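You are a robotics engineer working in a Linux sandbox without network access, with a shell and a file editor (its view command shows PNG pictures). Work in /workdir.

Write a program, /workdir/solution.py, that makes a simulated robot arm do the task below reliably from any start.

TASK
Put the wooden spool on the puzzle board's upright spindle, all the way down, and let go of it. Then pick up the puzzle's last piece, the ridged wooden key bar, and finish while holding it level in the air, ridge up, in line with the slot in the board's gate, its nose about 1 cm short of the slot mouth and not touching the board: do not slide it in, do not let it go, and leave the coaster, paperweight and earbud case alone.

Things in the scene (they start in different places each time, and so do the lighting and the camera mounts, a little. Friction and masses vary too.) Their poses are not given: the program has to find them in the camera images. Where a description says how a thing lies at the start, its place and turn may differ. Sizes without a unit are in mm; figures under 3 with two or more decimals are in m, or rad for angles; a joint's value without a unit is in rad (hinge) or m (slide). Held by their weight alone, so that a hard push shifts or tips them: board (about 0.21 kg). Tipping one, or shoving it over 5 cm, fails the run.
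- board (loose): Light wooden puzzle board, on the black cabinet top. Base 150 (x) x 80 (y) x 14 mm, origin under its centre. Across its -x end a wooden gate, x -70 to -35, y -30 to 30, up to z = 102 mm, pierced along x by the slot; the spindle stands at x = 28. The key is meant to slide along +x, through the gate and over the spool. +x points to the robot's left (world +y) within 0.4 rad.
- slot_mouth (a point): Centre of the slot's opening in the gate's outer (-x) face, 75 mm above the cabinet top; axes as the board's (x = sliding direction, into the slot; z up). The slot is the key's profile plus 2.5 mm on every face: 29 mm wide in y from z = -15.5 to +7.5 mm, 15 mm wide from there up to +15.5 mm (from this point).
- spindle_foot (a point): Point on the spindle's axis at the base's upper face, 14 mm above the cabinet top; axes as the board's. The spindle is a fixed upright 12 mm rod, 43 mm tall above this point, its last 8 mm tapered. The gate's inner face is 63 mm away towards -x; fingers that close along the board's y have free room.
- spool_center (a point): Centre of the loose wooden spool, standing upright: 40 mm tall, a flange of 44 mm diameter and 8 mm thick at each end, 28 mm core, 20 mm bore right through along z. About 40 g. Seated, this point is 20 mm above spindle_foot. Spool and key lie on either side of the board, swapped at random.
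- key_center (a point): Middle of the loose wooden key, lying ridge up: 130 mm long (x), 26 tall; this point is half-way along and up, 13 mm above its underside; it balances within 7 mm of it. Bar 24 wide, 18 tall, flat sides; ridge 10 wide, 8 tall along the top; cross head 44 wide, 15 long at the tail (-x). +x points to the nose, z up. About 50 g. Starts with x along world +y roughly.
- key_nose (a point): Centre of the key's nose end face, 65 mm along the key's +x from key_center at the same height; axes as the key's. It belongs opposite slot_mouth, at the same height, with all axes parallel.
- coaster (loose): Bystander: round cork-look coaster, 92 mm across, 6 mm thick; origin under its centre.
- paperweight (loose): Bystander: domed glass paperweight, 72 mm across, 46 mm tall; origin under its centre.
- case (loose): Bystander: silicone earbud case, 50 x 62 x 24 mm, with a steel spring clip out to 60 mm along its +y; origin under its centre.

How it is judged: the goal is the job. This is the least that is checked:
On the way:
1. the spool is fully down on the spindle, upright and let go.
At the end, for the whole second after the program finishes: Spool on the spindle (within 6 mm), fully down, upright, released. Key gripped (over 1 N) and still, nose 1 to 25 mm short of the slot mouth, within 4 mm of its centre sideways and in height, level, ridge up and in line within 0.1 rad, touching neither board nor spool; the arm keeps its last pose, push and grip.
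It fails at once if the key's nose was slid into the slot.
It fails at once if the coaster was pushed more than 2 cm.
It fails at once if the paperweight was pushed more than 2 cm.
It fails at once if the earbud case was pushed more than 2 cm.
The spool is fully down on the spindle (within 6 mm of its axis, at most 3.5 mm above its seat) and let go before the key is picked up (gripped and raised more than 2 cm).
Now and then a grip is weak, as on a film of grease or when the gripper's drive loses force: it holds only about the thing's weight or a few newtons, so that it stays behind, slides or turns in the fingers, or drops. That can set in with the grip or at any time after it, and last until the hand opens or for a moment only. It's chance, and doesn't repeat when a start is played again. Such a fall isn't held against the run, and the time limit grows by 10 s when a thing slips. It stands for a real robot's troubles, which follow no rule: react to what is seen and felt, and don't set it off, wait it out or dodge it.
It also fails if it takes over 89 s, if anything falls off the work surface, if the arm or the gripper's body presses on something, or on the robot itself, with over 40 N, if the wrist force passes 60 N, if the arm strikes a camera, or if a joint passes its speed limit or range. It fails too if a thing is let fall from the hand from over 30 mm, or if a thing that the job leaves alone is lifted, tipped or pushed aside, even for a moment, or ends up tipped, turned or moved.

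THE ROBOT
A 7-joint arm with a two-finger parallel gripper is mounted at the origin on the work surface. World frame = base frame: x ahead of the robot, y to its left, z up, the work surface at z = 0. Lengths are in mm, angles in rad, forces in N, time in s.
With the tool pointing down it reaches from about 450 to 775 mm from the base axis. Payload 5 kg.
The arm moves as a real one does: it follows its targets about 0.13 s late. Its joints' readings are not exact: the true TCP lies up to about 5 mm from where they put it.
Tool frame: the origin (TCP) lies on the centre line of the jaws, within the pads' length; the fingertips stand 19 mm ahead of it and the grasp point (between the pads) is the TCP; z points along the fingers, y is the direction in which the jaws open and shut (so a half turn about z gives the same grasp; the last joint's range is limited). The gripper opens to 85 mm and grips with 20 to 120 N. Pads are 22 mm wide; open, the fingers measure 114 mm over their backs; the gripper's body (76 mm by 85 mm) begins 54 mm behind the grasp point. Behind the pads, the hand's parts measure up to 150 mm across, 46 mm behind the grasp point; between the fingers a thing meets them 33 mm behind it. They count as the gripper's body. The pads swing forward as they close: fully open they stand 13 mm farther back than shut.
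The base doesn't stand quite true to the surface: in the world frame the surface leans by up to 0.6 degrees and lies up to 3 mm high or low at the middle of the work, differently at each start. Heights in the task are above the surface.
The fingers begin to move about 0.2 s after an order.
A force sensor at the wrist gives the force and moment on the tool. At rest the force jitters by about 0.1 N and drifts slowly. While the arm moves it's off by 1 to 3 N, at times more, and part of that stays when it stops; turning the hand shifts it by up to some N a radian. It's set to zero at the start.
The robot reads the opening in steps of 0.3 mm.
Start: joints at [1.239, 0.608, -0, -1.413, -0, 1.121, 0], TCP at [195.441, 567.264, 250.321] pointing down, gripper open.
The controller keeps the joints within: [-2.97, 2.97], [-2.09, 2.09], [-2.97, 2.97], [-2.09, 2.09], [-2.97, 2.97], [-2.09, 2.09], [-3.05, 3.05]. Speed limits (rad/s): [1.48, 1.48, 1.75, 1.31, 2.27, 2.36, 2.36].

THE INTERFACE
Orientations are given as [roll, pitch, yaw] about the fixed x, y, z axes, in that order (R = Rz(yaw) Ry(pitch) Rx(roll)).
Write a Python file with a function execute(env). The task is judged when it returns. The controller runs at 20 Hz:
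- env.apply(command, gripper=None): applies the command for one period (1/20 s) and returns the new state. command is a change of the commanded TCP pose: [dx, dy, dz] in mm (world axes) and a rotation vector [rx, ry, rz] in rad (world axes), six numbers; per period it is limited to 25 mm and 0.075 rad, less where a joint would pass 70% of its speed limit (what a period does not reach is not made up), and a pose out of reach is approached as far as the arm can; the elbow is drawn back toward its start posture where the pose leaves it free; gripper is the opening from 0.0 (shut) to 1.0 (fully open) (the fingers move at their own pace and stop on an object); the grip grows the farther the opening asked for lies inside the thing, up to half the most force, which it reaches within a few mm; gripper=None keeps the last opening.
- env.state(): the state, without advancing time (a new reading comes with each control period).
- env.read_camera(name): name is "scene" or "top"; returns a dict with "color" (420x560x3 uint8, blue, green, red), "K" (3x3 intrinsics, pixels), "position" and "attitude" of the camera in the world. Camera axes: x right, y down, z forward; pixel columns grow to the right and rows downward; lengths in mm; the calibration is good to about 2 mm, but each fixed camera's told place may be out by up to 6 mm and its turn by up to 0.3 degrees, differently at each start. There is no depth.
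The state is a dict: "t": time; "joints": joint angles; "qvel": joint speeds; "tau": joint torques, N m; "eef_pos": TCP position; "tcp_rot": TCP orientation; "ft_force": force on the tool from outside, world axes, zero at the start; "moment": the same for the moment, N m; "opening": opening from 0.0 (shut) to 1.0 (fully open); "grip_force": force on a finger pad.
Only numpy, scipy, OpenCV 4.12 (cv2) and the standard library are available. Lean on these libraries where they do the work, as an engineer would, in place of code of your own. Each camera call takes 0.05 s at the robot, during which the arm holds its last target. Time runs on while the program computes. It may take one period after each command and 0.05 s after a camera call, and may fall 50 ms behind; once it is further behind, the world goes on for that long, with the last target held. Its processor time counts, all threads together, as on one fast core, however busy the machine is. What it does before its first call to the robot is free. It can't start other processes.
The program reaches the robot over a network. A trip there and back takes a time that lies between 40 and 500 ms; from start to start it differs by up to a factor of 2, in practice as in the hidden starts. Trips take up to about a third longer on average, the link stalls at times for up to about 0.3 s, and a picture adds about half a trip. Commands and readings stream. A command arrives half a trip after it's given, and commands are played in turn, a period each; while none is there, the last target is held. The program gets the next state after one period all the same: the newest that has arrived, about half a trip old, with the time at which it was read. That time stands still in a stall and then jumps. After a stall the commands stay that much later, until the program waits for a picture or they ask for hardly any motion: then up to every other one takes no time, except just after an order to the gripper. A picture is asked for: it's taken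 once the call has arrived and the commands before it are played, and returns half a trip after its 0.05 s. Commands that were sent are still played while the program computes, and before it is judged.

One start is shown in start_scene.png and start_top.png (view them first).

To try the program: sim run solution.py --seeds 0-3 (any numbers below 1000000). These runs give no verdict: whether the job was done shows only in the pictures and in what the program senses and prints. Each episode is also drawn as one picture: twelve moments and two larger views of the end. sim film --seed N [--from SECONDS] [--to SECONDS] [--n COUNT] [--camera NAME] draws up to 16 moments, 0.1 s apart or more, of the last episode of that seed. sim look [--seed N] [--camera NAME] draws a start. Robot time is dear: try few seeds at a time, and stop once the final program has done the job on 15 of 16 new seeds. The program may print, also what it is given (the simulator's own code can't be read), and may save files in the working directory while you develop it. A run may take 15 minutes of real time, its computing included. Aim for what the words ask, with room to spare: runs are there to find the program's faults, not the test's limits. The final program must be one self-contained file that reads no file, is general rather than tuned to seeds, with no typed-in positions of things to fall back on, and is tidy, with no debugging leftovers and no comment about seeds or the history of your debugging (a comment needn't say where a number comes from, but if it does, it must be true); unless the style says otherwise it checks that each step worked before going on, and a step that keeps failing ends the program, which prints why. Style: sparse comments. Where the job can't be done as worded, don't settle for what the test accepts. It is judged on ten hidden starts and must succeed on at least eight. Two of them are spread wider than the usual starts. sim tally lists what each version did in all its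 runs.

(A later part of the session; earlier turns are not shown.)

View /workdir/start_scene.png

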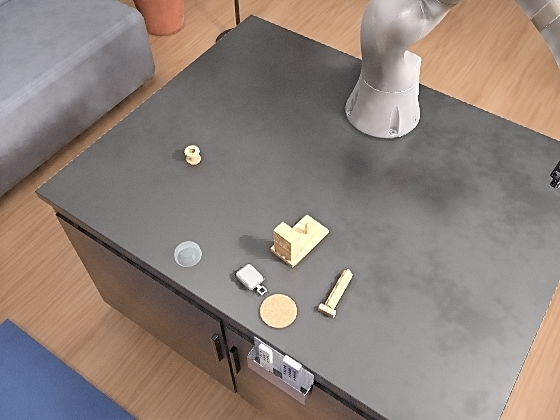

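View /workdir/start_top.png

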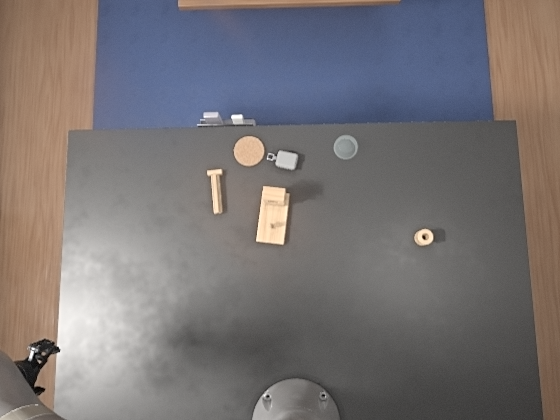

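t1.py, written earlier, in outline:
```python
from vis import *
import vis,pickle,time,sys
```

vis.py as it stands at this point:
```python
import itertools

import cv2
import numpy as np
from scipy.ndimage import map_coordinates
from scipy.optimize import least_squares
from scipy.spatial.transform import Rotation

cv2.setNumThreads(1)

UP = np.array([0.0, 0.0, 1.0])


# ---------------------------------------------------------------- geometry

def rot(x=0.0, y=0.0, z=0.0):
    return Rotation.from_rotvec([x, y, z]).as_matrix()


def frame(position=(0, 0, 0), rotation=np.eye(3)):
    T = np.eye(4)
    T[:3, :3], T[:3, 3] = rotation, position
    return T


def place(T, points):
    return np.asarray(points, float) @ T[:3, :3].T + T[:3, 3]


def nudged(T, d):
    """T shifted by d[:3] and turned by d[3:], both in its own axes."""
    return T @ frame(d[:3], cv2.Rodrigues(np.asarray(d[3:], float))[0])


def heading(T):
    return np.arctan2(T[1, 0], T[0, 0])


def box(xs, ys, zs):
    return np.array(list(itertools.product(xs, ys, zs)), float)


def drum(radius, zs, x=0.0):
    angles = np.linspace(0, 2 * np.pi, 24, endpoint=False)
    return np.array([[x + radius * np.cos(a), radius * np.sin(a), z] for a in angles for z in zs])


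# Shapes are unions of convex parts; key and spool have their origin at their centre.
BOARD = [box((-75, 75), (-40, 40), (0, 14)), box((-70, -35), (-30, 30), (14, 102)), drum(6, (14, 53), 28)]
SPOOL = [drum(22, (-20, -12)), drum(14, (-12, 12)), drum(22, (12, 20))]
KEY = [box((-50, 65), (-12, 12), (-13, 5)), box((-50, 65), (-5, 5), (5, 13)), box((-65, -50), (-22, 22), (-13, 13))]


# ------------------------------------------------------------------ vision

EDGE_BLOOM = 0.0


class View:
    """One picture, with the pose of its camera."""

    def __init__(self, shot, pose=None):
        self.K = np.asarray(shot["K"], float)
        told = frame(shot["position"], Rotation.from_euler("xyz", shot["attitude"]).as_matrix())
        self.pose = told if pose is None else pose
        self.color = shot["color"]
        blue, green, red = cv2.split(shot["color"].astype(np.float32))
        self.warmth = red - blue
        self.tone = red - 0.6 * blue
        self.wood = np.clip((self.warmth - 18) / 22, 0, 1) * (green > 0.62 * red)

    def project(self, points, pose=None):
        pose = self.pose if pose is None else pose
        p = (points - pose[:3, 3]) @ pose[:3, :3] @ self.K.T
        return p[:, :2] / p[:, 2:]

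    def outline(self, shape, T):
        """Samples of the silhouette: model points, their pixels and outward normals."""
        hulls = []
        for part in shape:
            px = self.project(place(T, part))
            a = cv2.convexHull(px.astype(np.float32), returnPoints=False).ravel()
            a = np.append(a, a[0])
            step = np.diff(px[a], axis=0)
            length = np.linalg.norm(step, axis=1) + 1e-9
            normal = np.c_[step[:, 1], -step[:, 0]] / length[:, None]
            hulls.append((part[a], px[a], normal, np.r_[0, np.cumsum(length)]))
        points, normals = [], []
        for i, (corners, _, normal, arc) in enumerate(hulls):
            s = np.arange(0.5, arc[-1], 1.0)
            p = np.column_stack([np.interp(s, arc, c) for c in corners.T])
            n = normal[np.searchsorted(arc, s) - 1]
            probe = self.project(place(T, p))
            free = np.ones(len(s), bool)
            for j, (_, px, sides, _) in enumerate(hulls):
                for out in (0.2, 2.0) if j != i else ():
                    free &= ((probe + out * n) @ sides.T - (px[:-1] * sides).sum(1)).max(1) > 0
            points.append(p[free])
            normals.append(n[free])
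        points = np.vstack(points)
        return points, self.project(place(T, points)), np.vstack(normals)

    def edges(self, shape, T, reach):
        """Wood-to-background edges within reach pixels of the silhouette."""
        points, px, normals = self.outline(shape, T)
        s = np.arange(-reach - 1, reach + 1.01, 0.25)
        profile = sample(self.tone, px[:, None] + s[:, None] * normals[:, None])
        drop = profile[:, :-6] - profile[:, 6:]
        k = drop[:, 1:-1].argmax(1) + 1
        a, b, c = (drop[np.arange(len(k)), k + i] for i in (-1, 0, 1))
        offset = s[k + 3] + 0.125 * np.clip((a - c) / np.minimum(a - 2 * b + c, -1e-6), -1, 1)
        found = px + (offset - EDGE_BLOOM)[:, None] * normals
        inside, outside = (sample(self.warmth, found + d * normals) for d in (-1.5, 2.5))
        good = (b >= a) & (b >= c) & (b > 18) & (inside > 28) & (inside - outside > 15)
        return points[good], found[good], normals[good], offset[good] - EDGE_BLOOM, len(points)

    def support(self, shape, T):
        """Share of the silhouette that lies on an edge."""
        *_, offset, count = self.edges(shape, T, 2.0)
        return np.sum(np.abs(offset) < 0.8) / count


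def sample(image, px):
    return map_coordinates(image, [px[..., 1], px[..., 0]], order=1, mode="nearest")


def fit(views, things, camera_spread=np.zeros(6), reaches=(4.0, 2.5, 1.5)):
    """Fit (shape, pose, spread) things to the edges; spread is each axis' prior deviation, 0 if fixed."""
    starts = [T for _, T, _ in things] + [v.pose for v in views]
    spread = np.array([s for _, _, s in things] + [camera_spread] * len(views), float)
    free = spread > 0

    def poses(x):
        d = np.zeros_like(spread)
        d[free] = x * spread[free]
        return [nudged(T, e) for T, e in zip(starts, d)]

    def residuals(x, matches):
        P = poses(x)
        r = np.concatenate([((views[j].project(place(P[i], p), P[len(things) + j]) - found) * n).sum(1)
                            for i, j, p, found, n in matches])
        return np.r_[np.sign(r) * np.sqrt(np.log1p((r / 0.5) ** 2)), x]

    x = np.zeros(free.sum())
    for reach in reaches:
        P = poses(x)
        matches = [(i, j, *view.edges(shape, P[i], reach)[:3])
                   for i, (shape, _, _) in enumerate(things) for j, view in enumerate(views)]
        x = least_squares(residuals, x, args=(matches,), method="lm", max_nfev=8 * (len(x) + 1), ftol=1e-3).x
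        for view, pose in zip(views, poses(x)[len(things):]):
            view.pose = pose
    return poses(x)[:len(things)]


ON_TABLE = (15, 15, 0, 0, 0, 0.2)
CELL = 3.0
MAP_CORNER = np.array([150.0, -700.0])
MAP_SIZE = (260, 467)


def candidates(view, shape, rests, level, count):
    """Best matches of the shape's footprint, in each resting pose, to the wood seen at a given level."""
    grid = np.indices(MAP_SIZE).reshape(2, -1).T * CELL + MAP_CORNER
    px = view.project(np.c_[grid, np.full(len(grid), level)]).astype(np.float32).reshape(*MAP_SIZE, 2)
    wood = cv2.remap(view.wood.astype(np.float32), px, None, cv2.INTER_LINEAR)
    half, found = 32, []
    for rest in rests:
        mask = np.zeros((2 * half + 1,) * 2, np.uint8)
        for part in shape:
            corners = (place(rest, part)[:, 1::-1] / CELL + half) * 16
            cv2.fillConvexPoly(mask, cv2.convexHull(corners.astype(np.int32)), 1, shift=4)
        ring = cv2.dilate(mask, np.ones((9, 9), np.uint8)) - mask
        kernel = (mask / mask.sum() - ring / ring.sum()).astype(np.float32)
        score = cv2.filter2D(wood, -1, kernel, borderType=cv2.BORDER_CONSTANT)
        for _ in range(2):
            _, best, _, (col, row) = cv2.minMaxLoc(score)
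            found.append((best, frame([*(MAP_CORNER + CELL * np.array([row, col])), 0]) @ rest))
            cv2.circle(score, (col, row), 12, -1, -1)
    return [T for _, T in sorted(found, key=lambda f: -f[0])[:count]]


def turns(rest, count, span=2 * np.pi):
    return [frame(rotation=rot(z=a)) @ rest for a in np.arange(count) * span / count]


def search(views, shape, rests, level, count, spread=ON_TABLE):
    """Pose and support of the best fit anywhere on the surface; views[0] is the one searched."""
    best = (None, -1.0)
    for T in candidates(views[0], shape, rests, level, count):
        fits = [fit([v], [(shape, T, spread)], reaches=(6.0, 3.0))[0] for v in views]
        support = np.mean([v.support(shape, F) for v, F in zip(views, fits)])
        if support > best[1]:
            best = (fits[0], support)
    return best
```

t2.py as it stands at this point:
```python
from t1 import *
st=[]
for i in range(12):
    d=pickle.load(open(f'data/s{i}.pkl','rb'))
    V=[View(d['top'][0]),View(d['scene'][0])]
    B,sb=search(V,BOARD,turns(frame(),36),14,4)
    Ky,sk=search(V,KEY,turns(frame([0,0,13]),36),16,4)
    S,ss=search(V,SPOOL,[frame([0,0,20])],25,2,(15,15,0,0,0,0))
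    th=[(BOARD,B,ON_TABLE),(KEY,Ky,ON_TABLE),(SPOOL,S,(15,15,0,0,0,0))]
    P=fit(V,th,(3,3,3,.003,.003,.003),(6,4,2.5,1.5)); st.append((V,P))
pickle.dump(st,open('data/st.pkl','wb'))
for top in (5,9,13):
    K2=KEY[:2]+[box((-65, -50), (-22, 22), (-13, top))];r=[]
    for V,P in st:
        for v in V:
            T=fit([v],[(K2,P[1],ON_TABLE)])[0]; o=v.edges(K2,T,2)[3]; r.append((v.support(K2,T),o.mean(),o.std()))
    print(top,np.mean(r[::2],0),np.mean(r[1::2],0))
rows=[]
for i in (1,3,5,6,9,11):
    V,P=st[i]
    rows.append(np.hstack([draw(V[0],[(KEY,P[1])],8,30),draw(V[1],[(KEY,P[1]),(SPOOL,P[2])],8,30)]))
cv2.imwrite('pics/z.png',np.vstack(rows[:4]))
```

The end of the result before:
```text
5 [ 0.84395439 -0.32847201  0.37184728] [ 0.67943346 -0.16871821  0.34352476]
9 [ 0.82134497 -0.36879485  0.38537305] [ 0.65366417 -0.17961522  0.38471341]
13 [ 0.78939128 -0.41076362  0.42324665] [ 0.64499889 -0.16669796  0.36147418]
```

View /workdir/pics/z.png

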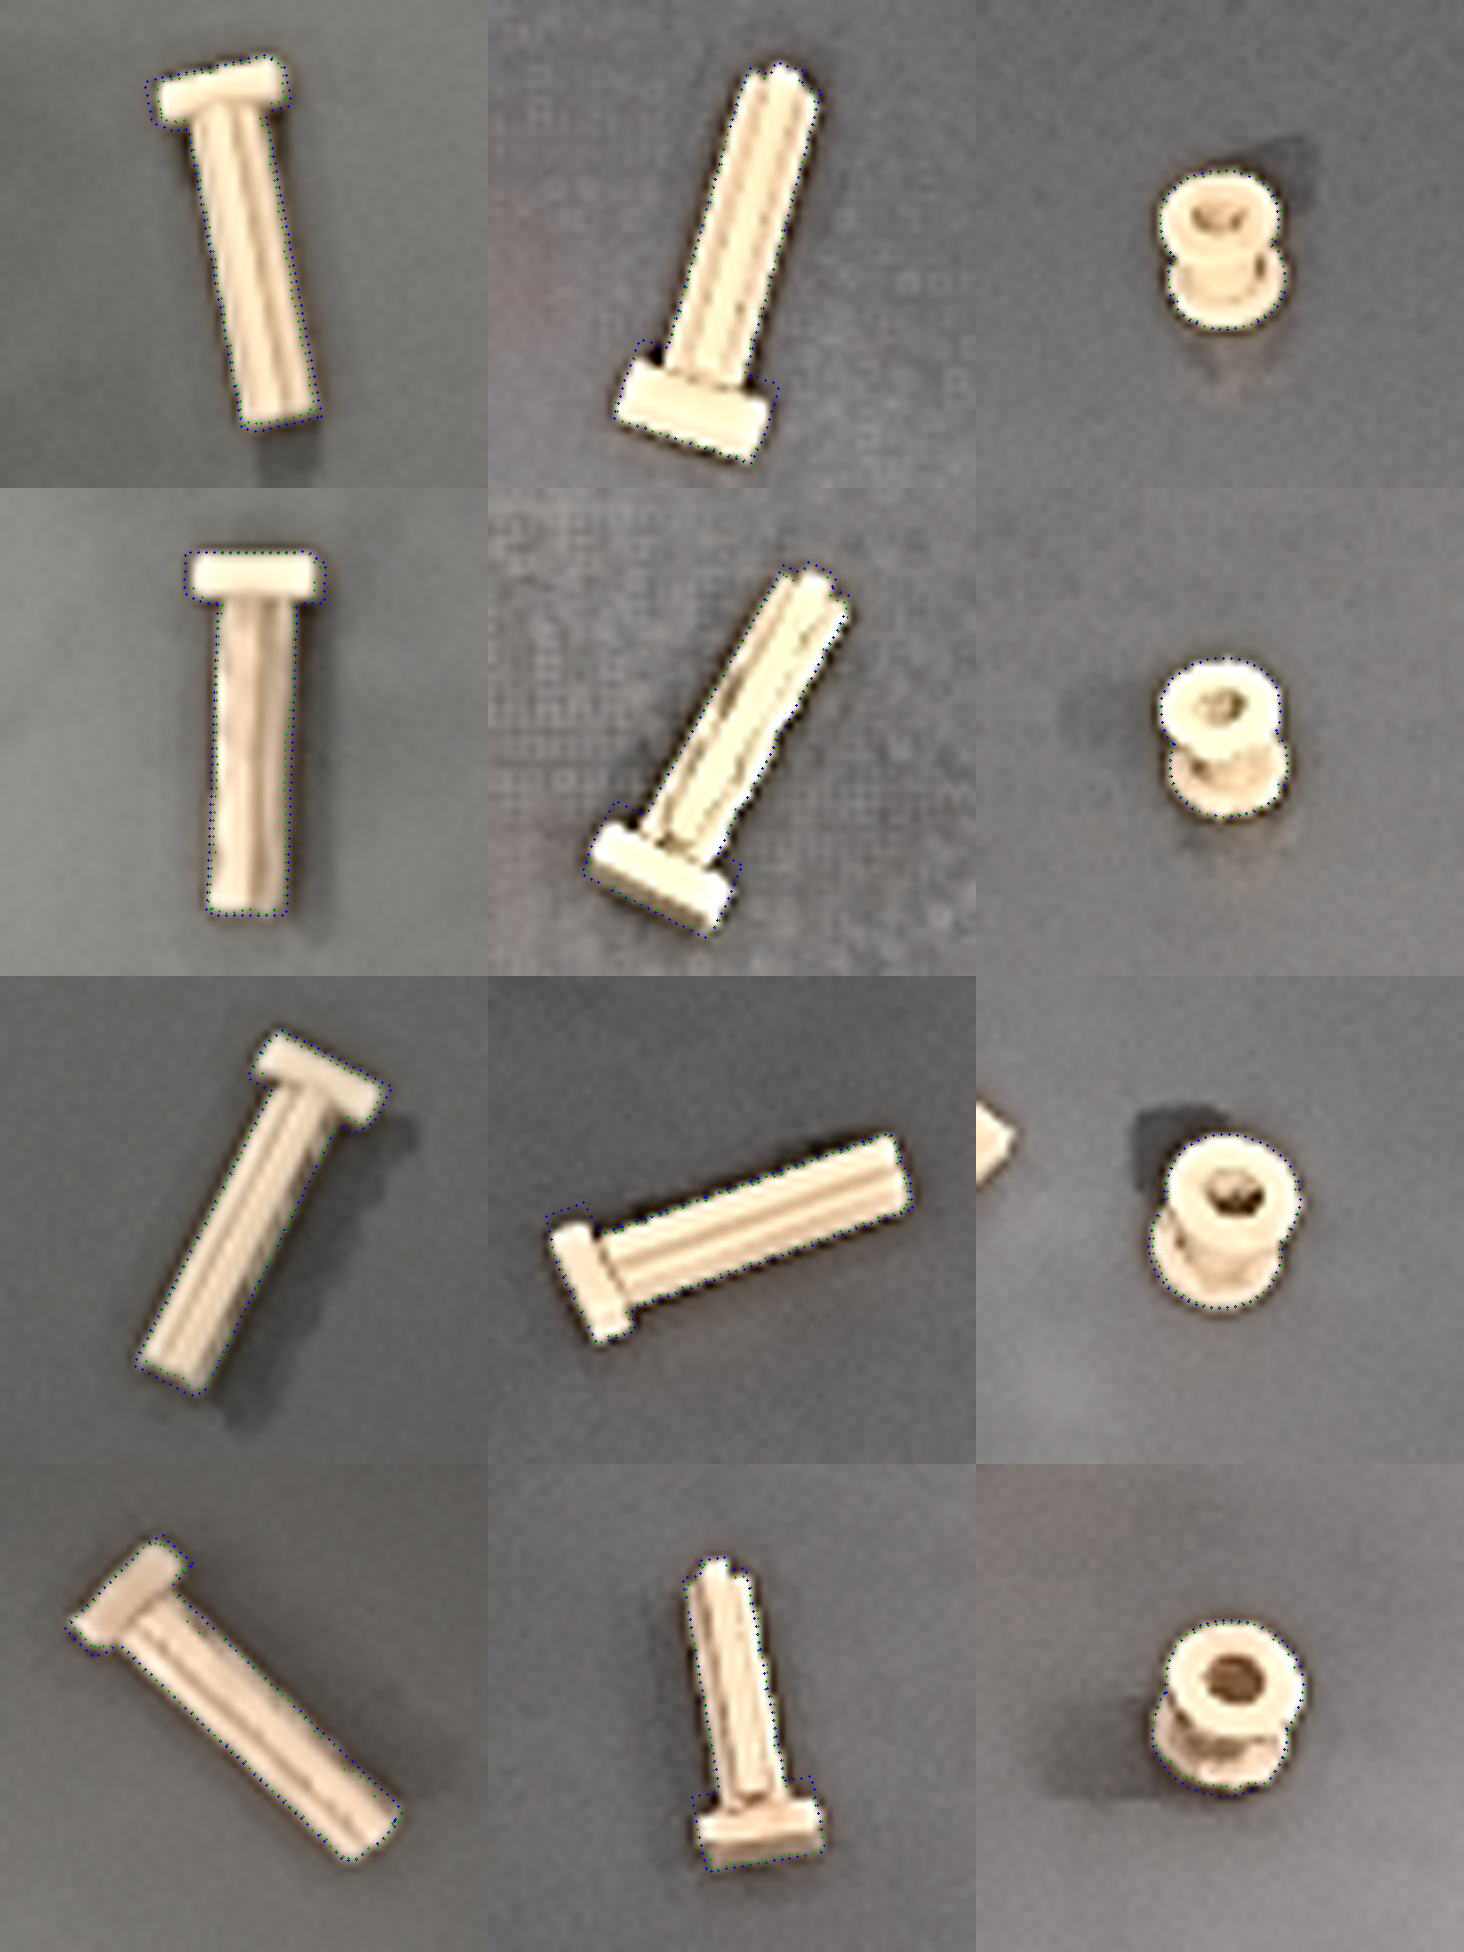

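```bash
cd /workdir; python3 - <<'E'
s=open('vis.py').read()
s=s.replace('''def box(xs, ys, zs):
    return np.array(list(itertools.product(xs, ys, zs)), float)
''','''def box(xs, ys, zs, bevel=0.0):
    corners = np.array(list(itertools.product(xs, ys, zs)), float)
    inward = bevel * np.sign(corners.mean(0) - corners)
    return np.unique(np.vstack([corners + inward * (1 - axis) for axis in np.eye(3)]), axis=0)
''')
s=s.replace("self.warmth = red - blue\n","self.warmth = red - blue + np.clip(red - 235, 0, 20)  # highlights clip and lose their colour\n")
s=s.replace("(inside > 28) & (inside - outside > 15)","(inside > 24) & (inside - outside > 10)")
open('vis.py','w').write(s)
E
cat > t3.py <<'E'
from t1 import *
st=pickle.load(open('data/st.pkl','rb'))
st=[([View(dict(K=v.K,color=v.color,position=[0,0,0],attitude=[0,0,0]),v.pose) for v in V],P) for V,P in st]
def ev(K2,k,sp=ON_TABLE):
    r=[];dd=[]
    for V,P in st:
        Ts=[]
        for v in V:
            T=fit([v],[(K2,P[k],sp)])[0]; o=v.edges(K2,T,2)[3]; r.append((v.support(K2,T),o.mean(),o.std()));Ts.append(T)
        dd.append([*(Ts[0]-Ts[1])[:2,3],100*(heading(Ts[0])-heading(Ts[1]))])
    return np.round(np.r_[np.mean(r[::2],0),np.mean(r[1::2],0),np.mean(dd,0),np.std(dd,0)],2)
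np.set_printoptions(linewidth=200,suppress=True)
for top in (5,7):
  for b in (0,1,2,3):
    K2=[box((-55,65),(-12,12),(-13,5),b),box((-50,65),(-5,5),(0,13),b),box((-65, -50), (-22, 22), (-13, top),b)]
    print(top,b,ev(K2,1))
for b in (0,1,2):
    print('board',b,ev([box((-75, 75), (-40, 40), (0, 14),b), box((-70, -35), (-30, 30), (10, 102),b), drum(6, (14, 53), 28)],0))
print(ev(SPOOL,2,(9,9,0,0,0,0)))
E
OMP_NUM_THREADS=1 python3 t3.py
```

```text
5 0 [  0.86  -0.33   0.38   0.87  -0.17   0.35  -0.12  -0.03  52.04   1.06   0.45 172.65]
5 1 [  0.89  -0.27   0.37   0.89  -0.07   0.34   0.2   -0.01  52.09   0.82   0.33 172.86]
5 2 [  0.92  -0.19   0.35   0.89   0.02   0.38   0.67   0.02  52.32   0.92   0.36 173.09]
5 3 [  0.93  -0.11   0.34   0.88   0.06   0.47   2.28   0.06  52.33   2.01   0.56 173.16]
7 0 [  0.85  -0.35   0.39   0.85  -0.19   0.39  -0.49  -0.01  51.93   1.15   0.46 172.44]
7 1 [  0.89  -0.29   0.38   0.87  -0.09   0.37  -0.05   0.04  52.03   0.79   0.31 172.76]
7 2 [  0.91  -0.21   0.36   0.9    0.     0.38   0.27   0.    52.14   0.87   0.35 173.07]
7 3 [  0.93  -0.13   0.34   0.86   0.04   0.47   2.02   0.02  52.08   2.1    0.55 173.11]
board 0 [ 1.    0.1   0.19  0.91 -0.17  0.37 -0.18 -0.09  0.26  0.79  0.21  0.28]
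board 1 [ 1.    0.14  0.19  0.93 -0.02  0.36  0.15 -0.17  0.33  0.72  0.18  0.27]
board 2 [ 0.99  0.18  0.18  0.92  0.13  0.37  0.4  -0.28  0.32  0.78  0.25  0.34]
[ 0.97 -0.04  0.25  0.97 -0.14  0.29 -0.34 -0.01  0.    0.6   0.37  0.  ]
```

```bash
cd /workdir; python3 - <<'E'
s=open('vis.py').read()
import re
s=re.sub(r"BOARD = .*\n","BOARD = [box((-75, 75), (-40, 40), (0, 14), 1), box((-70, -35), (-30, 30), (10, 102), 1), drum(6, (14, 53), 28)]\n",s)
s=re.sub(r"KEY = .*\n","KEY = [box((-55, 65), (-12, 12), (-13, 5), 1.5), box((-50, 65), (-5, 5), (0, 13), 1.5),\n       box((-65, -50), (-22, 22), (-13, 5), 1.5)]\n",s)
open('vis.py','w').write(s)
E
cat > exp1.py <<'E'
import numpy as np,pickle
def execute(env):
    L=[];cmd=np.array(env.state()['eef_pos'],float);g=[1.0]
    def ap(d,gr=None):
        nonlocal cmd
        cmd=cmd+d
        if gr is not None:g[0]=gr
        s=env.apply([*d,0,0,0],gr);L.append([s['t'],*cmd,*s['eef_pos'],*s['ft_force'],g[0],s['opening'],s['grip_force'],*s['tcp_rot']]);return s
    def mv(p,n,gr=None):
        d=np.array(p)-cmd;u=np.linspace(0,1,n+1);u=u**3*(10-15*u+6*u*u)
        for k in np.diff(u):ap(d*k,gr)
    mv([330,450,32],30,0.55)
    for _ in range(14):s=ap(np.zeros(3))
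    f0=s['ft_force'][2]
    for _ in range(120):
        s=ap(np.array([0,0,-.3]))
        if s['ft_force'][2]-f0>3:break
    for _ in range(12):ap(np.zeros(3))
    for _ in range(12):ap(np.array([0,0,.3]))
    mv(cmd+[0,0,30],10)
    for _ in range(20):ap(np.zeros(3),0.0)
    pickle.dump(np.array(L),open('data/e%d.pkl'%int(L[50][7]*1e4%997),'wb'))
E
sim run exp1.py --seeds 0-1; cat > pl.py <<'E'
import glob,pickle,numpy as np
np.set_printoptions(linewidth=200,suppress=True,precision=2,threshold=99999)
for k,f in enumerate(glob.glob('data/e*.pkl')):
    L=pickle.load(open(f,'rb'));print(f)
    print(np.c_[np.arange(len(L))*.05,L[:,:13]][::1 if k==0 else 3])
E
python3 pl.py
```

```text
seed 0: stopped at 4.04 s: the force at the wrist passed 60 N (4.04 s)
  peaks (forces smoothed over 0.04 s; joint_speed as a share of its limit): {'wrist_N': 60.07, 'joint_speed': 0.27}
seed 1: stopped at 4.67 s: the force at the wrist passed 60 N (4.67 s)
  peaks (forces smoothed over 0.04 s; joint_speed as a share of its limit): {'wrist_N': 60.17, 'joint_speed': 0.27}
seed 0 drawn, picture: /workdir/pics/film_14_0.png
seed 1 drawn, picture: /workdir/pics/film_14_1.png
2 run
```

```bash
cd /workdir; python3 - <<'E'
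s=open('exp1.py').read()
s=s.replace("mv([330,450,32],30,0.55)","mv([330,450,25],30,0.55)").replace("-.3]","-.1]").replace("0,.3]","0,.1]").replace("range(120)","range(200)")
s=s.replace(";return s\n",";pickle.dump(np.array(L),open('data/e0.pkl','wb'));return s\n",1)
s=s[:s.rindex("    pickle.dump")]
open('exp1.py','w').write(s)
E
sim run exp1.py --seeds 0; python3 pl.py
```

```text
seed 0: ran (7.03 s)
  peaks (forces smoothed over 0.04 s; joint_speed as a share of its limit): {'wrist_N': 20.68, 'joint_speed': 0.27}
seed 0 drawn, picture: /workdir/pics/film_15_0.png
1 run
data/e0.pkl
[[  0.     0.   195.49 567.23 250.24 195.44 567.27 250.32   0.     0.     0.     0.55   1.     0.  ]
 [  0.05   0.05 195.8  566.96 249.72 195.44 567.26 250.32  -0.03  -0.     0.04   0.55   1.     0.  ]
 [  0.1    0.1  196.59 566.27 248.39 195.44 567.27 250.32  -0.02  -0.09   0.05   0.55   1.     0.  ]
 [  0.15   0.14 198.03 565.02 245.99 195.47 567.26 250.31   0.15   0.15   0.11   0.55   1.     0.  ]
 [  0.2    0.2  200.22 563.11 242.33 195.57 567.18 250.14  -0.67   0.26   0.15   0.55   1.     0.  ]
 [  0.25   0.26 203.23 560.48 237.27 195.93 566.87 249.5   -0.59   0.54   0.45   0.55   1.     0.  ]
 [  0.3    0.27 207.11 557.1  230.78 196.03 566.79 249.35  -0.43   0.13   0.42   0.55   0.99   0.  ]
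 [  0.35   0.34 211.84 552.98 222.86 197.47 565.51 246.82  -1.15   0.73   0.87   0.55   0.88   0.  ]
 [  0.4    0.4  217.38 548.14 213.58 199.59 563.74 243.34  -0.47   0.07   0.43   0.55   0.79   0.  ]
 [  0.45   0.45 223.68 542.66 203.03 201.66 561.93 239.9   -0.62   0.5    1.2    0.55   0.71   0.  ]
 [  0.5    0.49 230.64 536.59 191.38 203.82 560.12 236.3   -0.98   1.22   1.56   0.55   0.63   0.  ]
 [  0.55   0.54 238.16 530.04 178.8  207.31 557.17 230.48  -1.55   0.68   0.34   0.55   0.56   0.  ]
 [  0.6    0.59 246.1  523.12 165.5  211.76 553.38 223.06  -1.79   1.11   0.34   0.55   0.55   0.  ]
 [  0.65   0.65 254.34 515.94 151.7  218.05 548.01 212.58  -1.09   1.76   1.29   0.55   0.55   0.  ]
 [  0.7    0.71 262.72 508.63 137.66 225.38 541.75 200.39  -1.85   0.29   1.16   0.55   0.55   0.  ]
 [  0.75   0.72 271.11 501.33 123.62 226.5  540.78 198.5   -1.29   0.24   0.41   0.55   0.55   0.  ]
 [  0.8    0.8  279.34 494.15 109.83 238.56 530.41 178.39  -1.03   0.72  -0.07   0.55   0.55   0.  ]
 [  0.85   0.86 287.29 487.23  96.53 247.74 522.5  163.12   0.14  -1.14   0.19   0.55   0.55   0.  ]
 [  0.9    0.9  294.8  480.68  83.94 254.53 516.63 151.81  -0.77  -0.24  -0.11   0.55   0.55   0.  ]
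 [  0.95   0.95 301.76 474.61  72.29 262.78 509.44 138.02  -0.76  -0.64  -0.65   0.55   0.55   0.  ]
 [  1.     1.   308.06 469.12  61.75 271.02 502.24 124.23  -0.05   0.26  -0.95   0.55   0.55   0.  ]
 [  1.05   1.03 313.6  464.29  52.46 276.46 497.49 115.16   0.16   0.67   0.42   0.55   0.55   0.  ]
 [  1.1    1.09 318.33 460.17  44.54 285.6  489.42  99.74  -0.07  -0.07  -0.61   0.55   0.55   0.  ]
 [  1.15   1.13 322.21 456.79  38.05 291.89 483.87  89.26   0.73   0.45  -1.21   0.55   0.55   0.  ]
 [  1.2    1.21 325.22 454.16  33.   302.2  474.71  71.93   1.11   0.46  -1.22   0.55   0.55   0.  ]
 [  1.25   1.24 327.41 452.25  29.33 306.33 471.03  64.99  -0.32   0.23  -1.13   0.55   0.55   0.  ]
 [  1.3    1.3  328.85 451.    26.93 312.8  465.34  54.17  -0.45  -0.43  -1.25   0.55   0.55   0.  ]
 [  1.35   1.35 329.64 450.31  25.6  317.44 461.11  46.26   0.13  -0.16  -2.16   0.55   0.55   0.  ]
 [  1.4    1.41 329.95 450.04  25.08 321.83 457.14  38.79   0.43   0.4   -1.43   0.55   0.55   0.  ]
 [  1.45   1.45 330.   450.    25.   324.32 454.95  34.68   0.53  -1.04  -1.07   0.55   0.55   0.  ]
 [  1.5    1.5  330.   450.    25.   326.54 452.92  30.82   0.48   0.26  -1.18   0.55   0.55   0.  ]
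 [  1.55   1.54 330.   450.    25.   327.86 451.73  28.56   0.05  -0.17  -1.01   0.55   0.55   0.  ]
 [  1.6    1.61 330.   450.    25.   329.13 450.62  26.42   0.32   0.35  -0.68   0.55   0.55   0.  ]
 [  1.65   1.66 330.   450.    25.   329.58 450.25  25.65   0.56   0.21  -0.57   0.55   0.55   0.  ]
 [  1.7    1.7  330.   450.    25.   329.78 450.11  25.34   0.05   0.16  -0.5    0.55   0.55   0.  ]
 [  1.75   1.75 330.   450.    25.   329.91 450.03  25.15   0.32   0.44  -0.69   0.55   0.55   0.  ]
 [  1.8    1.79 330.   450.    25.   329.96 450.    25.08   0.03   0.52  -0.56   0.55   0.55   0.  ]
 [  1.85   1.86 330.   450.    25.   329.99 450.    25.02  -0.02   0.1   -0.47   0.55   0.55   0.  ]
 [  1.9    1.9  330.   450.    25.   329.99 449.99  25.01   0.2    0.5   -0.43   0.55   0.55   0.  ]
 [  1.95   1.96 330.   450.    25.   330.   449.99  25.     0.15   0.27  -0.5    0.55   0.55   0.  ]
 [  2.     1.99 330.   450.    25.   330.   450.    25.     0.17   0.52  -0.46   0.55   0.55   0.  ]
 [  2.05   2.06 330.   450.    25.   330.   450.    25.     0.18   0.49  -0.36   0.55   0.55   0.  ]
 [  2.1    2.1  330.   450.    25.   330.   449.99  25.     0.15   0.36  -0.51   0.55   0.55   0.  ]
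 [  2.15   2.15 330.   450.    25.   330.   450.    25.     0.15   0.45  -0.59   0.55   0.55   0.  ]
 [  2.2    2.2  330.   450.    24.9  330.01 449.99  24.99   0.02   0.43  -0.5    0.55   0.55   0.  ]
 [  2.25   2.25 330.   450.    24.8  330.   450.    25.     0.02   0.5   -0.57   0.55   0.55   0.  ]
 [  2.3    2.3  330.   450.    24.7  330.   449.99  24.99   0.04   0.46  -0.52   0.55   0.55   0.  ]
 [  2.35   2.35 330.   450.    24.6  330.   450.    24.99   0.16   0.28  -0.31   0.55   0.55   0.  ]
 [  2.4    2.41 330.   450.    24.5  330.   450.    24.93   0.19   0.4   -0.64   0.55   0.55   0.  ]
 [  2.45   2.45 330.   450.    24.4  330.   450.    24.88   0.02   0.55  -0.51   0.55   0.55   0.  ]
 [  2.5    2.5  330.   450.    24.3  330.01 450.    24.79   0.03   0.32  -0.45   0.55   0.55   0.  ]
 [  2.55   2.55 330.   450.    24.2  330.01 450.    24.7    0.12   0.23  -0.57   0.55   0.55   0.  ]
 [  2.6    2.59 330.   450.    24.1  330.   449.99  24.61   0.14   0.37  -0.51   0.55   0.55   0.  ]
 [  2.65   2.65 330.   450.    24.   330.   449.99  24.5    0.4    0.32  -0.53   0.55   0.55   0.  ]
 [  2.7    2.7  330.   450.    23.9  330.   449.99  24.4    0.21   0.42  -0.58   0.55   0.55   0.  ]
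 [  2.75   2.76 330.   450.    23.8  330.01 449.99  24.29   0.17   0.37  -0.59   0.55   0.55   0.  ]
 [  2.8    2.8  330.   450.    23.7  330.01 450.    24.2    0.27   0.21  -0.52   0.55   0.55   0.  ]
 [  2.85   2.85 330.   450.    23.6  330.   450.    24.1   -0.18  -0.1    0.98   0.55   0.55   0.73]
 [  2.9    2.91 330.   450.    23.5  330.   450.01  24.04  -0.55  -1.02   5.06   0.55   0.55   2.68]
 [  2.95   2.96 330.   450.    23.5  330.   450.02  24.    -0.95  -1.37   8.17   0.55   0.55   4.27]
 [  3.     3.   330.   450.    23.5  330.   450.02  23.97  -1.39  -2.39  11.03   0.55   0.55   5.72]
 [  3.05   3.05 330.   450.    23.5  330.01 450.03  23.94  -1.81  -2.95  14.52   0.55   0.55   7.49]
 [  3.1    3.1  330.   450.    23.5  330.   450.03  23.91  -2.26  -3.45  17.49   0.55   0.55   8.96]
 [  3.15   3.14 330.   450.    23.5  330.01 450.04  23.91  -2.4   -3.91  18.46   0.55   0.55   9.48]
 [  3.2    3.2  330.   450.    23.5  330.02 450.04  23.9   -2.69  -4.16  19.2    0.55   0.55   9.79]
 [  3.25   3.25 330.   450.    23.5  330.01 450.04  23.9   -2.6   -4.23  19.4    0.55   0.55   9.9 ]
 [  3.3    3.3  330.   450.    23.5  330.01 450.04  23.9   -2.66  -4.18  19.37   0.55   0.55   9.95]
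 [  3.35   3.36 330.   450.    23.5  330.01 450.04  23.9   -2.77  -4.22  19.43   0.55   0.55   9.97]
 [  3.4    3.4  330.   450.    23.5  330.01 450.04  23.9   -2.67  -4.21  19.48   0.55   0.55   9.98]
 [  3.45   3.46 330.   450.    23.5  330.02 450.04  23.9   -2.75  -4.13  19.59   0.55   0.55   9.98]
 [  3.5    3.49 330.   450.    23.5  330.01 450.04  23.9   -2.74  -4.19  19.56   0.55   0.55   9.98]
 [  3.55   3.56 330.   450.    23.6  330.01 450.04  23.9   -2.8   -4.24  19.64   0.55   0.55   9.99]
 [  3.6    3.59 330.   450.    23.7  330.01 450.04  23.9   -2.77  -4.14  19.47   0.55   0.55   9.99]
 [  3.65   3.65 330.   450.    23.8  330.01 450.04  23.9   -2.76  -4.17  19.65   0.55   0.55  10.  ]
 [  3.7    3.7  330.   450.    23.9  330.   450.04  23.9   -2.71  -4.09  18.81   0.55   0.55   9.67]
 [  3.75   3.75 330.   450.    24.   330.   450.02  23.92  -2.38  -3.79  16.51   0.55   0.55   8.57]
 [  3.8    3.8  330.   450.    24.1  329.99 450.01  23.95  -2.11  -3.35  13.86   0.55   0.55   7.18]
 [  3.85   3.86 330.   450.    24.2  329.99 450.    23.98  -1.59  -2.62  10.31   0.55   0.55   5.32]
 [  3.9    3.91 330.   450.    24.3  329.98 450.01  24.02  -0.95  -1.76   7.05   0.55   0.55   3.8 ]
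 [  3.95   3.95 330.   450.    24.4  329.99 449.99  24.05  -0.76  -1.29   4.77   0.55   0.55   2.6 ]
 [  4.     4.   330.   450.    24.5  329.98 449.99  24.09  -0.63  -0.57   2.12   0.55   0.55   1.28]
 [  4.05   4.05 330.   450.    24.6  329.99 449.97  24.13  -0.15  -0.19   0.03   0.55   0.55   0.28]
 [  4.1    4.1  330.   450.    24.7  329.99 449.99  24.21   0.06   0.16  -0.41   0.55   0.55   0.  ]
 [  4.15   4.15 330.   450.    24.96 330.   449.99  24.29  -0.04   0.43  -0.27   0.55   0.55   0.  ]
 [  4.2    4.19 330.   450.    26.44 330.   449.99  24.37  -0.03   0.21  -0.3    0.55   0.55   0.  ]
 [  4.25   4.26 330.   450.    29.59 330.   450.    24.51   0.41   0.1   -0.31   0.55   0.55   0.  ]
 [  4.3    4.3  330.   450.    34.22 329.99 449.99  24.6    0.25   0.27  -0.38   0.55   0.55   0.  ]
 [  4.35   4.36 330.   450.    39.7  329.99 449.96  24.94  -0.02   0.18  -1.23   0.55   0.55   0.  ]
 [  4.4    4.41 330.   450.    45.18 329.95 449.93  25.93  -0.41   0.52  -1.37   0.55   0.55   0.  ]
 [  4.45   4.45 330.   450.    49.81 329.92 449.89  27.59   0.15   0.25  -1.75   0.55   0.55   0.  ]
 [  4.5    4.51 330.   450.    52.96 329.93 449.89  31.4   -0.05  -0.12  -1.27   0.55   0.55   0.  ]
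 [  4.55   4.55 330.   450.    54.44 329.94 449.91  35.     0.27   0.74  -1.22   0.55   0.55   0.  ]
 [  4.6    4.58 330.   450.    54.7  329.96 449.94  38.2    0.02  -0.02  -0.47   0.55   0.55   0.  ]
 [  4.65   4.65 330.   450.    54.7  330.03 450.02  44.6    0.13   0.04   0.     0.     0.55   0.  ]
 [  4.7    4.7  330.   450.    54.7  330.07 450.08  48.64  -0.32  -0.11   1.15   0.     0.55   0.  ]
 [  4.75   4.76 330.   450.    54.7  330.09 450.12  51.86  -0.09  -0.24   0.45   0.     0.55   0.  ]
 [  4.8    4.8  330.   450.    54.7  330.09 450.11  53.18  -0.37   0.11   0.11   0.     0.55   0.  ]
 [  4.85   4.85 330.   450.    54.7  330.08 450.08  54.02  -0.13  -0.24  -0.11   0.     0.55   0.  ]
 [  4.9    4.89 330.   450.    54.7  330.05 450.05  54.34  -0.15   0.13  -0.28   0.     0.55   0.  ]
 [  4.95   4.95 330.   450.    54.7  330.03 450.03  54.56  -0.13   0.32  -0.55   0.     0.53   0.  ]
 [  5.     5.   330.   450.    54.7  330.02 450.    54.63  -0.38   0.19  -0.52   0.     0.45   0.  ]
 [  5.05   5.05 330.   450.    54.7  330.01 450.    54.67  -0.44   0.12  -0.49   0.     0.37   0.  ]
 [  5.1    5.11 330.   450.    54.7  330.   450.    54.68  -0.4    0.03  -0.4    0.     0.26   0.  ]
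 [  5.15   5.15 330.   450.    54.7  330.   450.    54.69  -0.42   0.15  -0.6    0.     0.19   0.  ]
 [  5.2    5.19 330.   450.    54.7  330.   450.    54.7   -0.3    0.06  -0.5    0.     0.11   0.  ]
 [  5.25   5.26 330.   450.    54.7  330.01 449.99  54.7   -0.34   0.07  -0.46   0.     0.01   0.  ]
 [  5.3    5.3  330.   450.    54.7  329.99 450.    54.7   -0.26   0.21  -0.6    0.     0.     0.  ]
 [  5.35   5.34 330.   450.    54.7  330.   450.    54.7   -0.31   0.01  -0.4    0.     0.     0.  ]
 [  5.4    5.4  330.   450.    54.7  330.   449.99  54.7   -0.41   0.22  -0.6    0.     0.     0.  ]
 [  5.45   5.45 330.   450.    54.7  330.   449.99  54.7   -0.36   0.13  -0.39   0.     0.     0.  ]
 [  5.5    5.5  330.   450.    54.7  330.   450.    54.7   -0.46   0.06  -0.61   0.     0.     0.  ]
 [  5.55   5.56 330.   450.    54.7  330.   449.99  54.69  -0.25   0.03  -0.39   0.     0.     0.  ]
 [  5.6    5.61 330.   450.    54.7  330.   450.    54.7   -0.26   0.14  -0.33   0.     0.     0.  ]]
```

```bash
cd /workdir; cat > arm.py <<'E'


# --------------------------------------------------------------------- arm

class Failure(Exception):
    pass


PERIOD = 0.05
STROKE = 85.0
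SHOULDER = np.array([0.0, 0.0, 360.0])
UPPER_ARM, FOREARM, HAND = 420.0, 400.0, 280.0
DOWN = rot(x=np.pi)


def tool(position, yaw, lean=0.0):
    """Hand pointing down, leaning about its jaw axis; a positive lean draws the wrist back along its x."""
    return frame(position, rot(z=yaw) @ rot(y=-lean) @ DOWN)


def shifted(T, d):
    return frame(T[:3, 3] + d, T[:3, :3])


def wrist_distance(T):
    return np.linalg.norm(T[:3, 3] - HAND * T[:3, 2] - SHOULDER)


def least_lean(positions, yaw):
    """The smallest lean that keeps the elbow well inside its range at all positions."""
    def excess(lean):
        d = [wrist_distance(tool(p, yaw, lean)) for p in positions]
        return max(0.0, max(d) - 775, 425 - min(d))
    return min(np.linspace(-0.2, 0.4, 31), key=lambda lean: (excess(lean), abs(lean)))


def fingertips(gap):
    """How far the fingertips stand ahead of the TCP; they swing on links as the jaws open."""
    return 57.15 * np.sqrt(1 - (gap / 114.3 - 0.103) ** 2) - 37.85


class Arm:
    def __init__(self, env):
        self.env = env
        self.state = env.state()
        self.target = self.pose
        self.jaws = None

    @property
    def pose(self):
        return frame(self.state["eef_pos"], Rotation.from_euler("xyz", self.state["tcp_rot"]).as_matrix())

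    @property
    def gap(self):
        return STROKE * self.state["opening"]

    def step(self, T=None):
        T = self.target if T is None else T
        turn = Rotation.from_matrix(T[:3, :3] @ self.target[:3, :3].T).as_rotvec()
        self.state = self.env.apply(np.r_[T[:3, 3] - self.target[:3, 3], turn], self.jaws)
        self.target = T

    def wait(self, seconds):
        until = self.state["t"] + seconds
        while self.state["t"] < until:
            self.step()

    def glide(self, goal, speed=300.0):
        """Smooth move that sweeps around the base, so that it stays within reach."""
        ends = np.array([self.target[:3, 3], goal[:3, 3]])
        polar = np.c_[np.hypot(ends[:, 0], ends[:, 1]), np.arctan2(ends[:, 1], ends[:, 0]), ends[:, 2]]
        local = [rot(z=-a) @ T[:3, :3] for a, T in zip(polar[:, 1], (self.target, goal))]
        twist = [np.arctan2(-R[0, 1], R[1, 1]) for R in (R @ DOWN for R in local)]
        tilt = Slerp([0, 1], Rotation.from_matrix([rot(z=-a) @ R for a, R in zip(twist, local)]))

        def at(u):
            r, a, z = polar[0] + u * (polar[1] - polar[0])
            yaw = a + twist[0] + u * (twist[1] - twist[0])
            return frame([r * np.cos(a), r * np.sin(a), z], rot(z=yaw) @ tilt(u).as_matrix())

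        knots = np.linspace(0, 1, 11)
        path = [at(u) for u in knots]
        span = np.array([wrist_distance(T) for T in path])
        elbow = np.arccos(np.clip((span ** 2 - UPPER_ARM ** 2 - FOREARM ** 2) / (2 * UPPER_ARM * FOREARM), -1, 1))
        travel = np.linalg.norm(np.diff([T[:3, 3] for T in path], axis=0), axis=1)
        turning = max(abs(polar[1, 1] - polar[0, 1]) / 0.8, abs(twist[1] - twist[0]) / 0.7 * 0.6)
        clock = np.r_[0, np.cumsum(np.maximum.reduce(
            [travel / speed, np.abs(np.diff(elbow)) / 0.7, np.full(10, turning / 10 + 1e-6)]))]
        steps = int(np.ceil((clock[-1] + min(0.4, 0.1 + np.sqrt(clock[-1]))) / PERIOD))
        ramp = np.minimum(np.arange(1, steps + 1), np.arange(steps, 0, -1))
        progress = np.cumsum(np.minimum(ramp, 8.0))
        for u in np.interp(progress / progress[-1] * clock[-1], clock, knots):
            self.step(at(min(u, 1.0)))

    def settle(self):
        """Wait until the arm stands still; false if it stopped short of its target."""
        began = since = self.state["t"]
        anchor = self.pose
        while np.abs(self.pose - self.target).max() > 0.15 or np.abs(self.pose - self.target)[:3, :3].max() > 0.003:
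            self.step()
            if np.abs(self.pose - anchor).max() > 0.05:
                anchor, since = self.pose, self.state["t"]
            if self.state["t"] > max(since + 0.4, began + 1.0) or self.state["t"] > began + 4:
                self.target = self.pose
                return False
        return True

    def move(self, goal, speed=300.0):
        for _ in range(3):
            self.glide(goal, speed)
            if self.settle():
                return
        raise Failure(f"the hand cannot get to {np.round(goal[:3, 3])}")

    def probe(self, lowest, lead=0.8, force=2.5):
        """Go down until something is felt and return that height, or None on getting to lowest.

        The target never leads the reading by more than lead, which bounds the force however late the link is.
        """
        unloaded = self.state["ft_force"][2]
        while self.pose[2, 3] > lowest + 0.2:
            push = self.state["ft_force"][2] - unloaded
            if push > force:
                height = self.pose[2, 3]
                self.step(shifted(self.target, UP * (height + 0.4 - self.target[2, 3])))
                return height
            unloaded += 0.05 * push
            z = max(self.pose[2, 3] - lead, self.target[2, 3] - lead / 4, lowest)
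            self.step(shifted(self.target, UP * min(0.0, z - self.target[2, 3])))
        return None

    def set_jaws(self, gap):
        self.jaws = gap / STROKE

    def work_jaws(self, gap):
        """Order an opening and wait until the fingers have stopped."""
        self.set_jaws(gap)
        began = self.state["t"]
        first = last = self.gap
        while self.state["t"] < began + 2.5 and abs(self.gap - gap) > 1.0:
            self.wait(0.15)
            if abs(self.gap - last) < 0.4 and (abs(self.gap - first) > 2 or self.state["t"] > began + 1.2):
                break
            last = self.gap
E
cat > job.py <<'E'


# --------------------------------------------------------------------- job

SPINDLE_X, SEAT, SPINDLE_TOP = 28.0, 14.0, 57.0
GATE_FACE, GATE_MIDDLE, GATE_TOP, SLOT_HEIGHT = -70.0, -52.5, 102.0, 75.0


class Job:
    def __init__(self, env):
        self.env = env
        self.arm = Arm(env)
        self.home = self.arm.target
        self.cameras = {}

    def look(self, name="scene"):
        return View(self.env.read_camera(name), self.cameras.get(name))

    def survey(self):
        views = [self.look("top"), self.look("scene")]
        B, sb = search(views, BOARD, turns(frame(), 36), 14, 4)
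        K, sk = search(views, KEY, turns(frame([0, 0, 13]), 36), 16, 4)
        S, ss = search(views, SPOOL, [frame([0, 0, 20])], 25, 2, (15, 15, 0, 0, 0, 0))
        self.board, self.key, self.spool = fit(views, [(BOARD, B, ON_TABLE), (KEY, K, ON_TABLE), (SPOOL, S, (15, 15, 0, 0, 0, 0))],
                                               (3, 3, 3, .003, .003, .003), (6, 4, 2.5, 1.5))
        self.cameras = {"top": views[0].pose, "scene": views[1].pose}
        self.log("survey", sb, sk, ss, self.board[:2, 3], heading(self.board), self.key[:2, 3], heading(self.key), self.spool[:2, 3])

    def log(self, *a):
        print("%.1f" % self.arm.state["t"], *[x if isinstance(x, str) or x is None else np.round(x, 2) for x in a])

    def see(self, tag, shape, T, spread):
        v = self.look()
        F = fit([v], [(shape, T, spread)], reaches=(4, 3, 2, 1.5))[0]
        d = np.linalg.inv(T) @ F
        self.log(tag, F[:3, 3] - T[:3, 3], Rotation.from_matrix(d[:3, :3]).as_rotvec() * 100, v.support(shape, F))
        self.env.note(tag, v, shape, T, F, self.arm.pose)
        return F

    def run(self):
        arm = self.arm
        self.survey()
        B = self.board
        yaw = heading(B) + np.pi
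        side = np.sign(place(np.linalg.inv(B), self.spool[:3, 3])[1])
        lean = least_lean(place(B, [[28, 0, 47], [28, side * 130, 105]]), yaw)
        g = tool(self.spool[:3, 3] + UP * 13, yaw, lean)
        arm.set_jaws(78)
        arm.glide(shifted(g, UP * 110), 450)
        arm.move(g, 200)
        for gap in (46, 44, 43, 42, 41, 40, 0):
            arm.work_jaws(gap); arm.wait(.5)
            self.log("grip", gap, arm.gap, arm.state["grip_force"], arm.state["ft_force"])
        S = self.see("spool gripped", SPOOL, self.spool, (9, 9, 0, 0, 0, 0))
        arm.move(shifted(g, UP * 72), 200)
        S = self.see("spool lifted", SPOOL, shifted(S, UP * 72), (9, 9, 0, 0, 0, 0))
        via = frame(place(B, [28, side * 130, 92]))
        arm.move(shifted(arm.target, via[:3, 3] - S[:3, 3]), 250)
        S = self.see("spool via", SPOOL, via, (9, 9, 0, 0, 0, 0))
        B = self.see("board", BOARD, B, ON_TABLE)
        over = frame(place(B, [28, 0, 92]))
        arm.move(shifted(arm.target, over[:3, 3] - S[:3, 3]), 200)
        self.see("spool over", SPOOL, over, (9, 9, 0, 0, 0, 0))
        z0 = g[2, 3]
        arm.move(shifted(arm.target, UP * (z0 + 64 - arm.target[2, 3])))
        h = arm.probe(z0 + 45, 1.0, 4)
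        self.log("tip", h, arm.state["ft_force"])
        if h is not None:
            return
        arm.move(shifted(arm.target, UP * (z0 + 22 - arm.target[2, 3])), 40)
        h = arm.probe(z0 + 5)
        self.log("seat", h - z0 - 14, arm.state["ft_force"])
        arm.work_jaws(70)
        arm.glide(shifted(arm.target, UP * 110), 200)
        arm.set_jaws(0)
        top = tool(place(B, [GATE_MIDDLE, 0, GATE_TOP + 19 + 10]), yaw)
        arm.glide(shifted(top, UP * 20))
        arm.move(top)
        h = arm.probe(top[2, 3] - 22)
        floor = h - 19 - GATE_TOP
        self.log("gate floor", floor)
        arm.glide(shifted(arm.target, UP * 40))
        arm.set_jaws(55)
        side = np.sign(place(np.linalg.inv(B), self.key[:3, 3])[1])
        lean = least_lean(place(B, [[-154, 0, 83], [-154, side * 85, 83]]), yaw)
        g = tool(place(self.key, [-4, 0, 0]) + UP * (floor - 13 + fingertips(55) + 7), heading(self.key) + np.pi, lean)
        arm.glide(shifted(g, UP * 130), 400)
        arm.move(g, 200)
        B = self.see("board after", BOARD, B, ON_TABLE)
        h = arm.probe(g[2, 3] - 15)
        kf = h - fingertips(55) * np.cos(lean) - 11 * abs(np.sin(lean))
        self.log("key floor", kf, lean)
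        arm.move(shifted(arm.target, UP * (h + 6.5 - arm.target[2, 3])))
        arm.work_jaws(0)
        self.log("grip", arm.gap, arm.state["grip_force"], arm.state["ft_force"])
        K = self.see("key gripped", KEY, self.key, (9, 9, 0, 0, 0, .05))
        g = arm.target
        arm.move(shifted(g, UP * 62), 150)
        K = self.see("key lifted", KEY, shifted(K, UP * 62), (9, 9, 0, 0, .1, 0.005))
        p = arm.target[:3, 3]
        off = K[:3, 3] - p
        turn = heading(B) - heading(self.key)
        def hand(gap, y):
            goal = place(B, [GATE_FACE - gap - 65 - 4, y, 0])
            return tool([*goal[:2], p[2] + floor - kf], yaw, lean)
        arm.glide(hand(20, side * 85), 250)
        arm.move(hand(20, 0), 150)
        goal = B @ frame([GATE_FACE - 20 - 65, 0, 75])
        K = self.see("key standoff", KEY, goal, (9, 9, 0, 0, .1, .005))
        d = goal[:3, 3] - K[:3, 3] + 10 * B[:3, 0]
        arm.move(shifted(arm.target, d))
        goal = B @ frame([GATE_FACE - 10 - 65, 0, 75])
        K = self.see("key final", KEY, goal, (9, 9, 0, 0, .1, .005))
        self.look("top")
        fin = arm.target
        arm.glide(shifted(fin, UP * 50))
        arm.move(shifted(fin, UP * 44 + B[:3, 0] * 96))
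        h = arm.probe(fin[2, 3] + 35, .6)
        self.log("CHECK z error", 40 - (h - fin[2, 3]), arm.state["joints"])


def execute(env):
    try:
        Job(env).run()
    except Failure as failure:
        print("Stopped:", failure)
E
cat > tail.py <<'E'


import pickle as _pk
_execute = execute
class _Env:
    def __init__(s, env): s.e = env; s.L = []; s.P = []; s.N = []
    def state(s): return s.e.state()
    def apply(s, c, g=None):
        r = s.e.apply(c, g); s.L.append([r['t'], *r['eef_pos'], *r['ft_force'], r['opening'], r['grip_force'], *r['joints']]); return r
    def read_camera(s, n):
        r = s.e.read_camera(n); s.P.append((n, s.L[-1][0] if s.L else 0, r)); return r
    def note(s, tag, v, shape, T, F, pose): s.N.append((tag, len(s.P) - 1, v.pose, shape, T, F, pose))
def execute(env):
    e = _Env(env)
    try: _execute(e)
    finally:
        k = int(e.P[0][2]['position'][0] * 1000); print('log', k)
        _pk.dump((np.array(e.L), e.P, e.N), open('data/r%d.pkl' % k, 'wb'))
E
sed -i 's/import Rotation$/import Rotation, Slerp/' vis.py
cat vis.py arm.py job.py tail.py > dev.py; sim run dev.py --seeds 0,9 || sim run dev.py --seeds 8-9
```

```text
seed 0: ran (55.73 s, 2.52 s of it while the program computed)
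  peaks (forces smoothed over 0.04 s; joint_speed as a share of its limit): {'wrist_N': 18.43, 'joint_speed': 0.46}
  printed:
    0.0 survey 0.96 0.82 0.99 [530.3   43.67] 2.75 [537.8  443.07] 3.0 [ 568.08 -240.84]
    8.1 grip 46 46.11 0.0 [ 0.87 -0.85 -0.19]
    8.9 grip 44 44.05 4.49 [ 0.11 -0.98  2.04]
    9.9 grip 43 43.45 15.8 [-0.46 -0.98  5.89]
    10.8 grip 42 42.57 30.38 [-1.42 -0.71  9.44]
    11.7 grip 41 41.98 47.19 [-2.42 -0.43 12.94]
    13.6 grip 40 41.68 58.45 [-2.94 -0.32 15.47]
    15.3 grip 0 41.68 58.45 [-3.04 -0.55 15.77]
    15.3 spool gripped [-0.94 -2.93  0.  ] [0. 0. 0.] 0.4
    16.8 spool lifted [0.63 1.65 0.  ] [0. 0. 0.] 0.38
    18.6 spool via [ 0.   -0.15  0.  ] [0. 0. 0.] 0.41
    18.6 board [-0.02 -0.01  0.  ] [ 0.    0.   -0.58] 0.93
    20.5 spool over [ 3.12 -0.62  0.  ] [0. 0. 0.] 0.3
    27.7 tip None [ 0.61 -1.18 -0.49]
    31.8 seat 1.76 [-1.62 -2.36 11.84]
    37.2 gate floor 5.27
    40.6 board after [ 0.18 -0.26  0.  ] [ 0.    0.   -0.13] 0.84
    42.6 key floor 8.38 0.0
    44.0 grip 22.47 60.59 [ 0.65 -1.32  5.35]
    44.0 key gripped [-0.33 -2.98  0.  ] [ 0.   0.  -0.7] 0.42
    45.5 key lifted [-8.81  0.31  0.  ] [-0.   -3.37  0.03] 0.32
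    49.2 key standoff [-2.81 -2.31  0.  ] [0.   0.53 0.11] 0.66
    50.0 key final [ 1.04 -0.55  0.  ] [0.   0.76 0.08] 0.62
    54.3 CHECK z error -0.49 [ 0.05  0.73 -0.   -1.55  0.    0.85  0.43]
    log 382043
seed 9: ran (59.84 s, 1.27 s of it while the program computed)
  peaks (forces smoothed over 0.04 s; joint_speed as a share of its limit): {'wrist_N': 14.71, 'joint_speed': 0.53}
  printed:
    0.0 survey 1.0 0.99 0.95 [653.9  -11.97] -2.92 [ 399.79 -324.24] 2.6 [605.52 280.46]
    5.8 grip 46 46.11 0.0 [-0.22 -0.72  0.22]
    6.9 grip 44 44.05 2.8 [-0.64 -0.83  1.32]
    7.9 grip 43 43.16 13.48 [-1.29 -1.29  4.35]
    8.9 grip 42 42.57 27.84 [-1.96 -1.28  7.4 ]
    9.9 grip 41 41.98 44.52 [-2.62 -1.9  10.37]
    11.7 grip 40 41.39 58.78 [-3.33 -2.37 12.69]
    13.5 grip 0 41.39 58.79 [-3.29 -3.1  12.75]
    13.5 spool gripped [-0.52 -1.67  0.  ] [0. 0. 0.] 0.55
    14.9 spool lifted [1.11 0.39 0.  ] [0. 0. 0.] 0.62
    16.7 spool via [-1.13  0.46  0.  ] [0. 0. 0.] 0.61
    16.7 board [ 0.02 -0.05  0.  ] [0.   0.   0.02] 0.99
    18.7 spool over [1.  1.4 0. ] [0. 0. 0.] 0.42
    25.8 tip None [-0.72 -0.52 -0.81]
    30.1 seat 1.35 [-3.01 -0.19  7.4 ]
    37.1 gate floor 1.54
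    40.9 board after [0.3  0.16 0.  ] [0.   0.   0.21] 0.98
    42.9 key floor 2.96 0.2
    44.6 grip 23.65 13.45 [-0.7  -0.56 -0.36]
    44.6 key gripped [0.21 0.19 0.  ] [ 0.   0.  -0.1] 0.74
    46.1 key lifted [0.4  0.59 0.  ] [-0.    0.91  0.03] 0.8
    50.3 key standoff [5.93 3.79 0.  ] [-0.   19.06 -0.05] 0.49
    51.5 key final [-0.2  -0.26  0.  ] [-0.   17.55 -0.02] 0.5
    58.4 CHECK z error 3.37 [-0.05  0.87  0.03 -1.32  0.03  0.76 -0.27]
    log 383552
seed 0 drawn, picture: /workdir/pics/film_17_0.png
seed 9 drawn, picture: /workdir/pics/film_17_9.png
2 run
```

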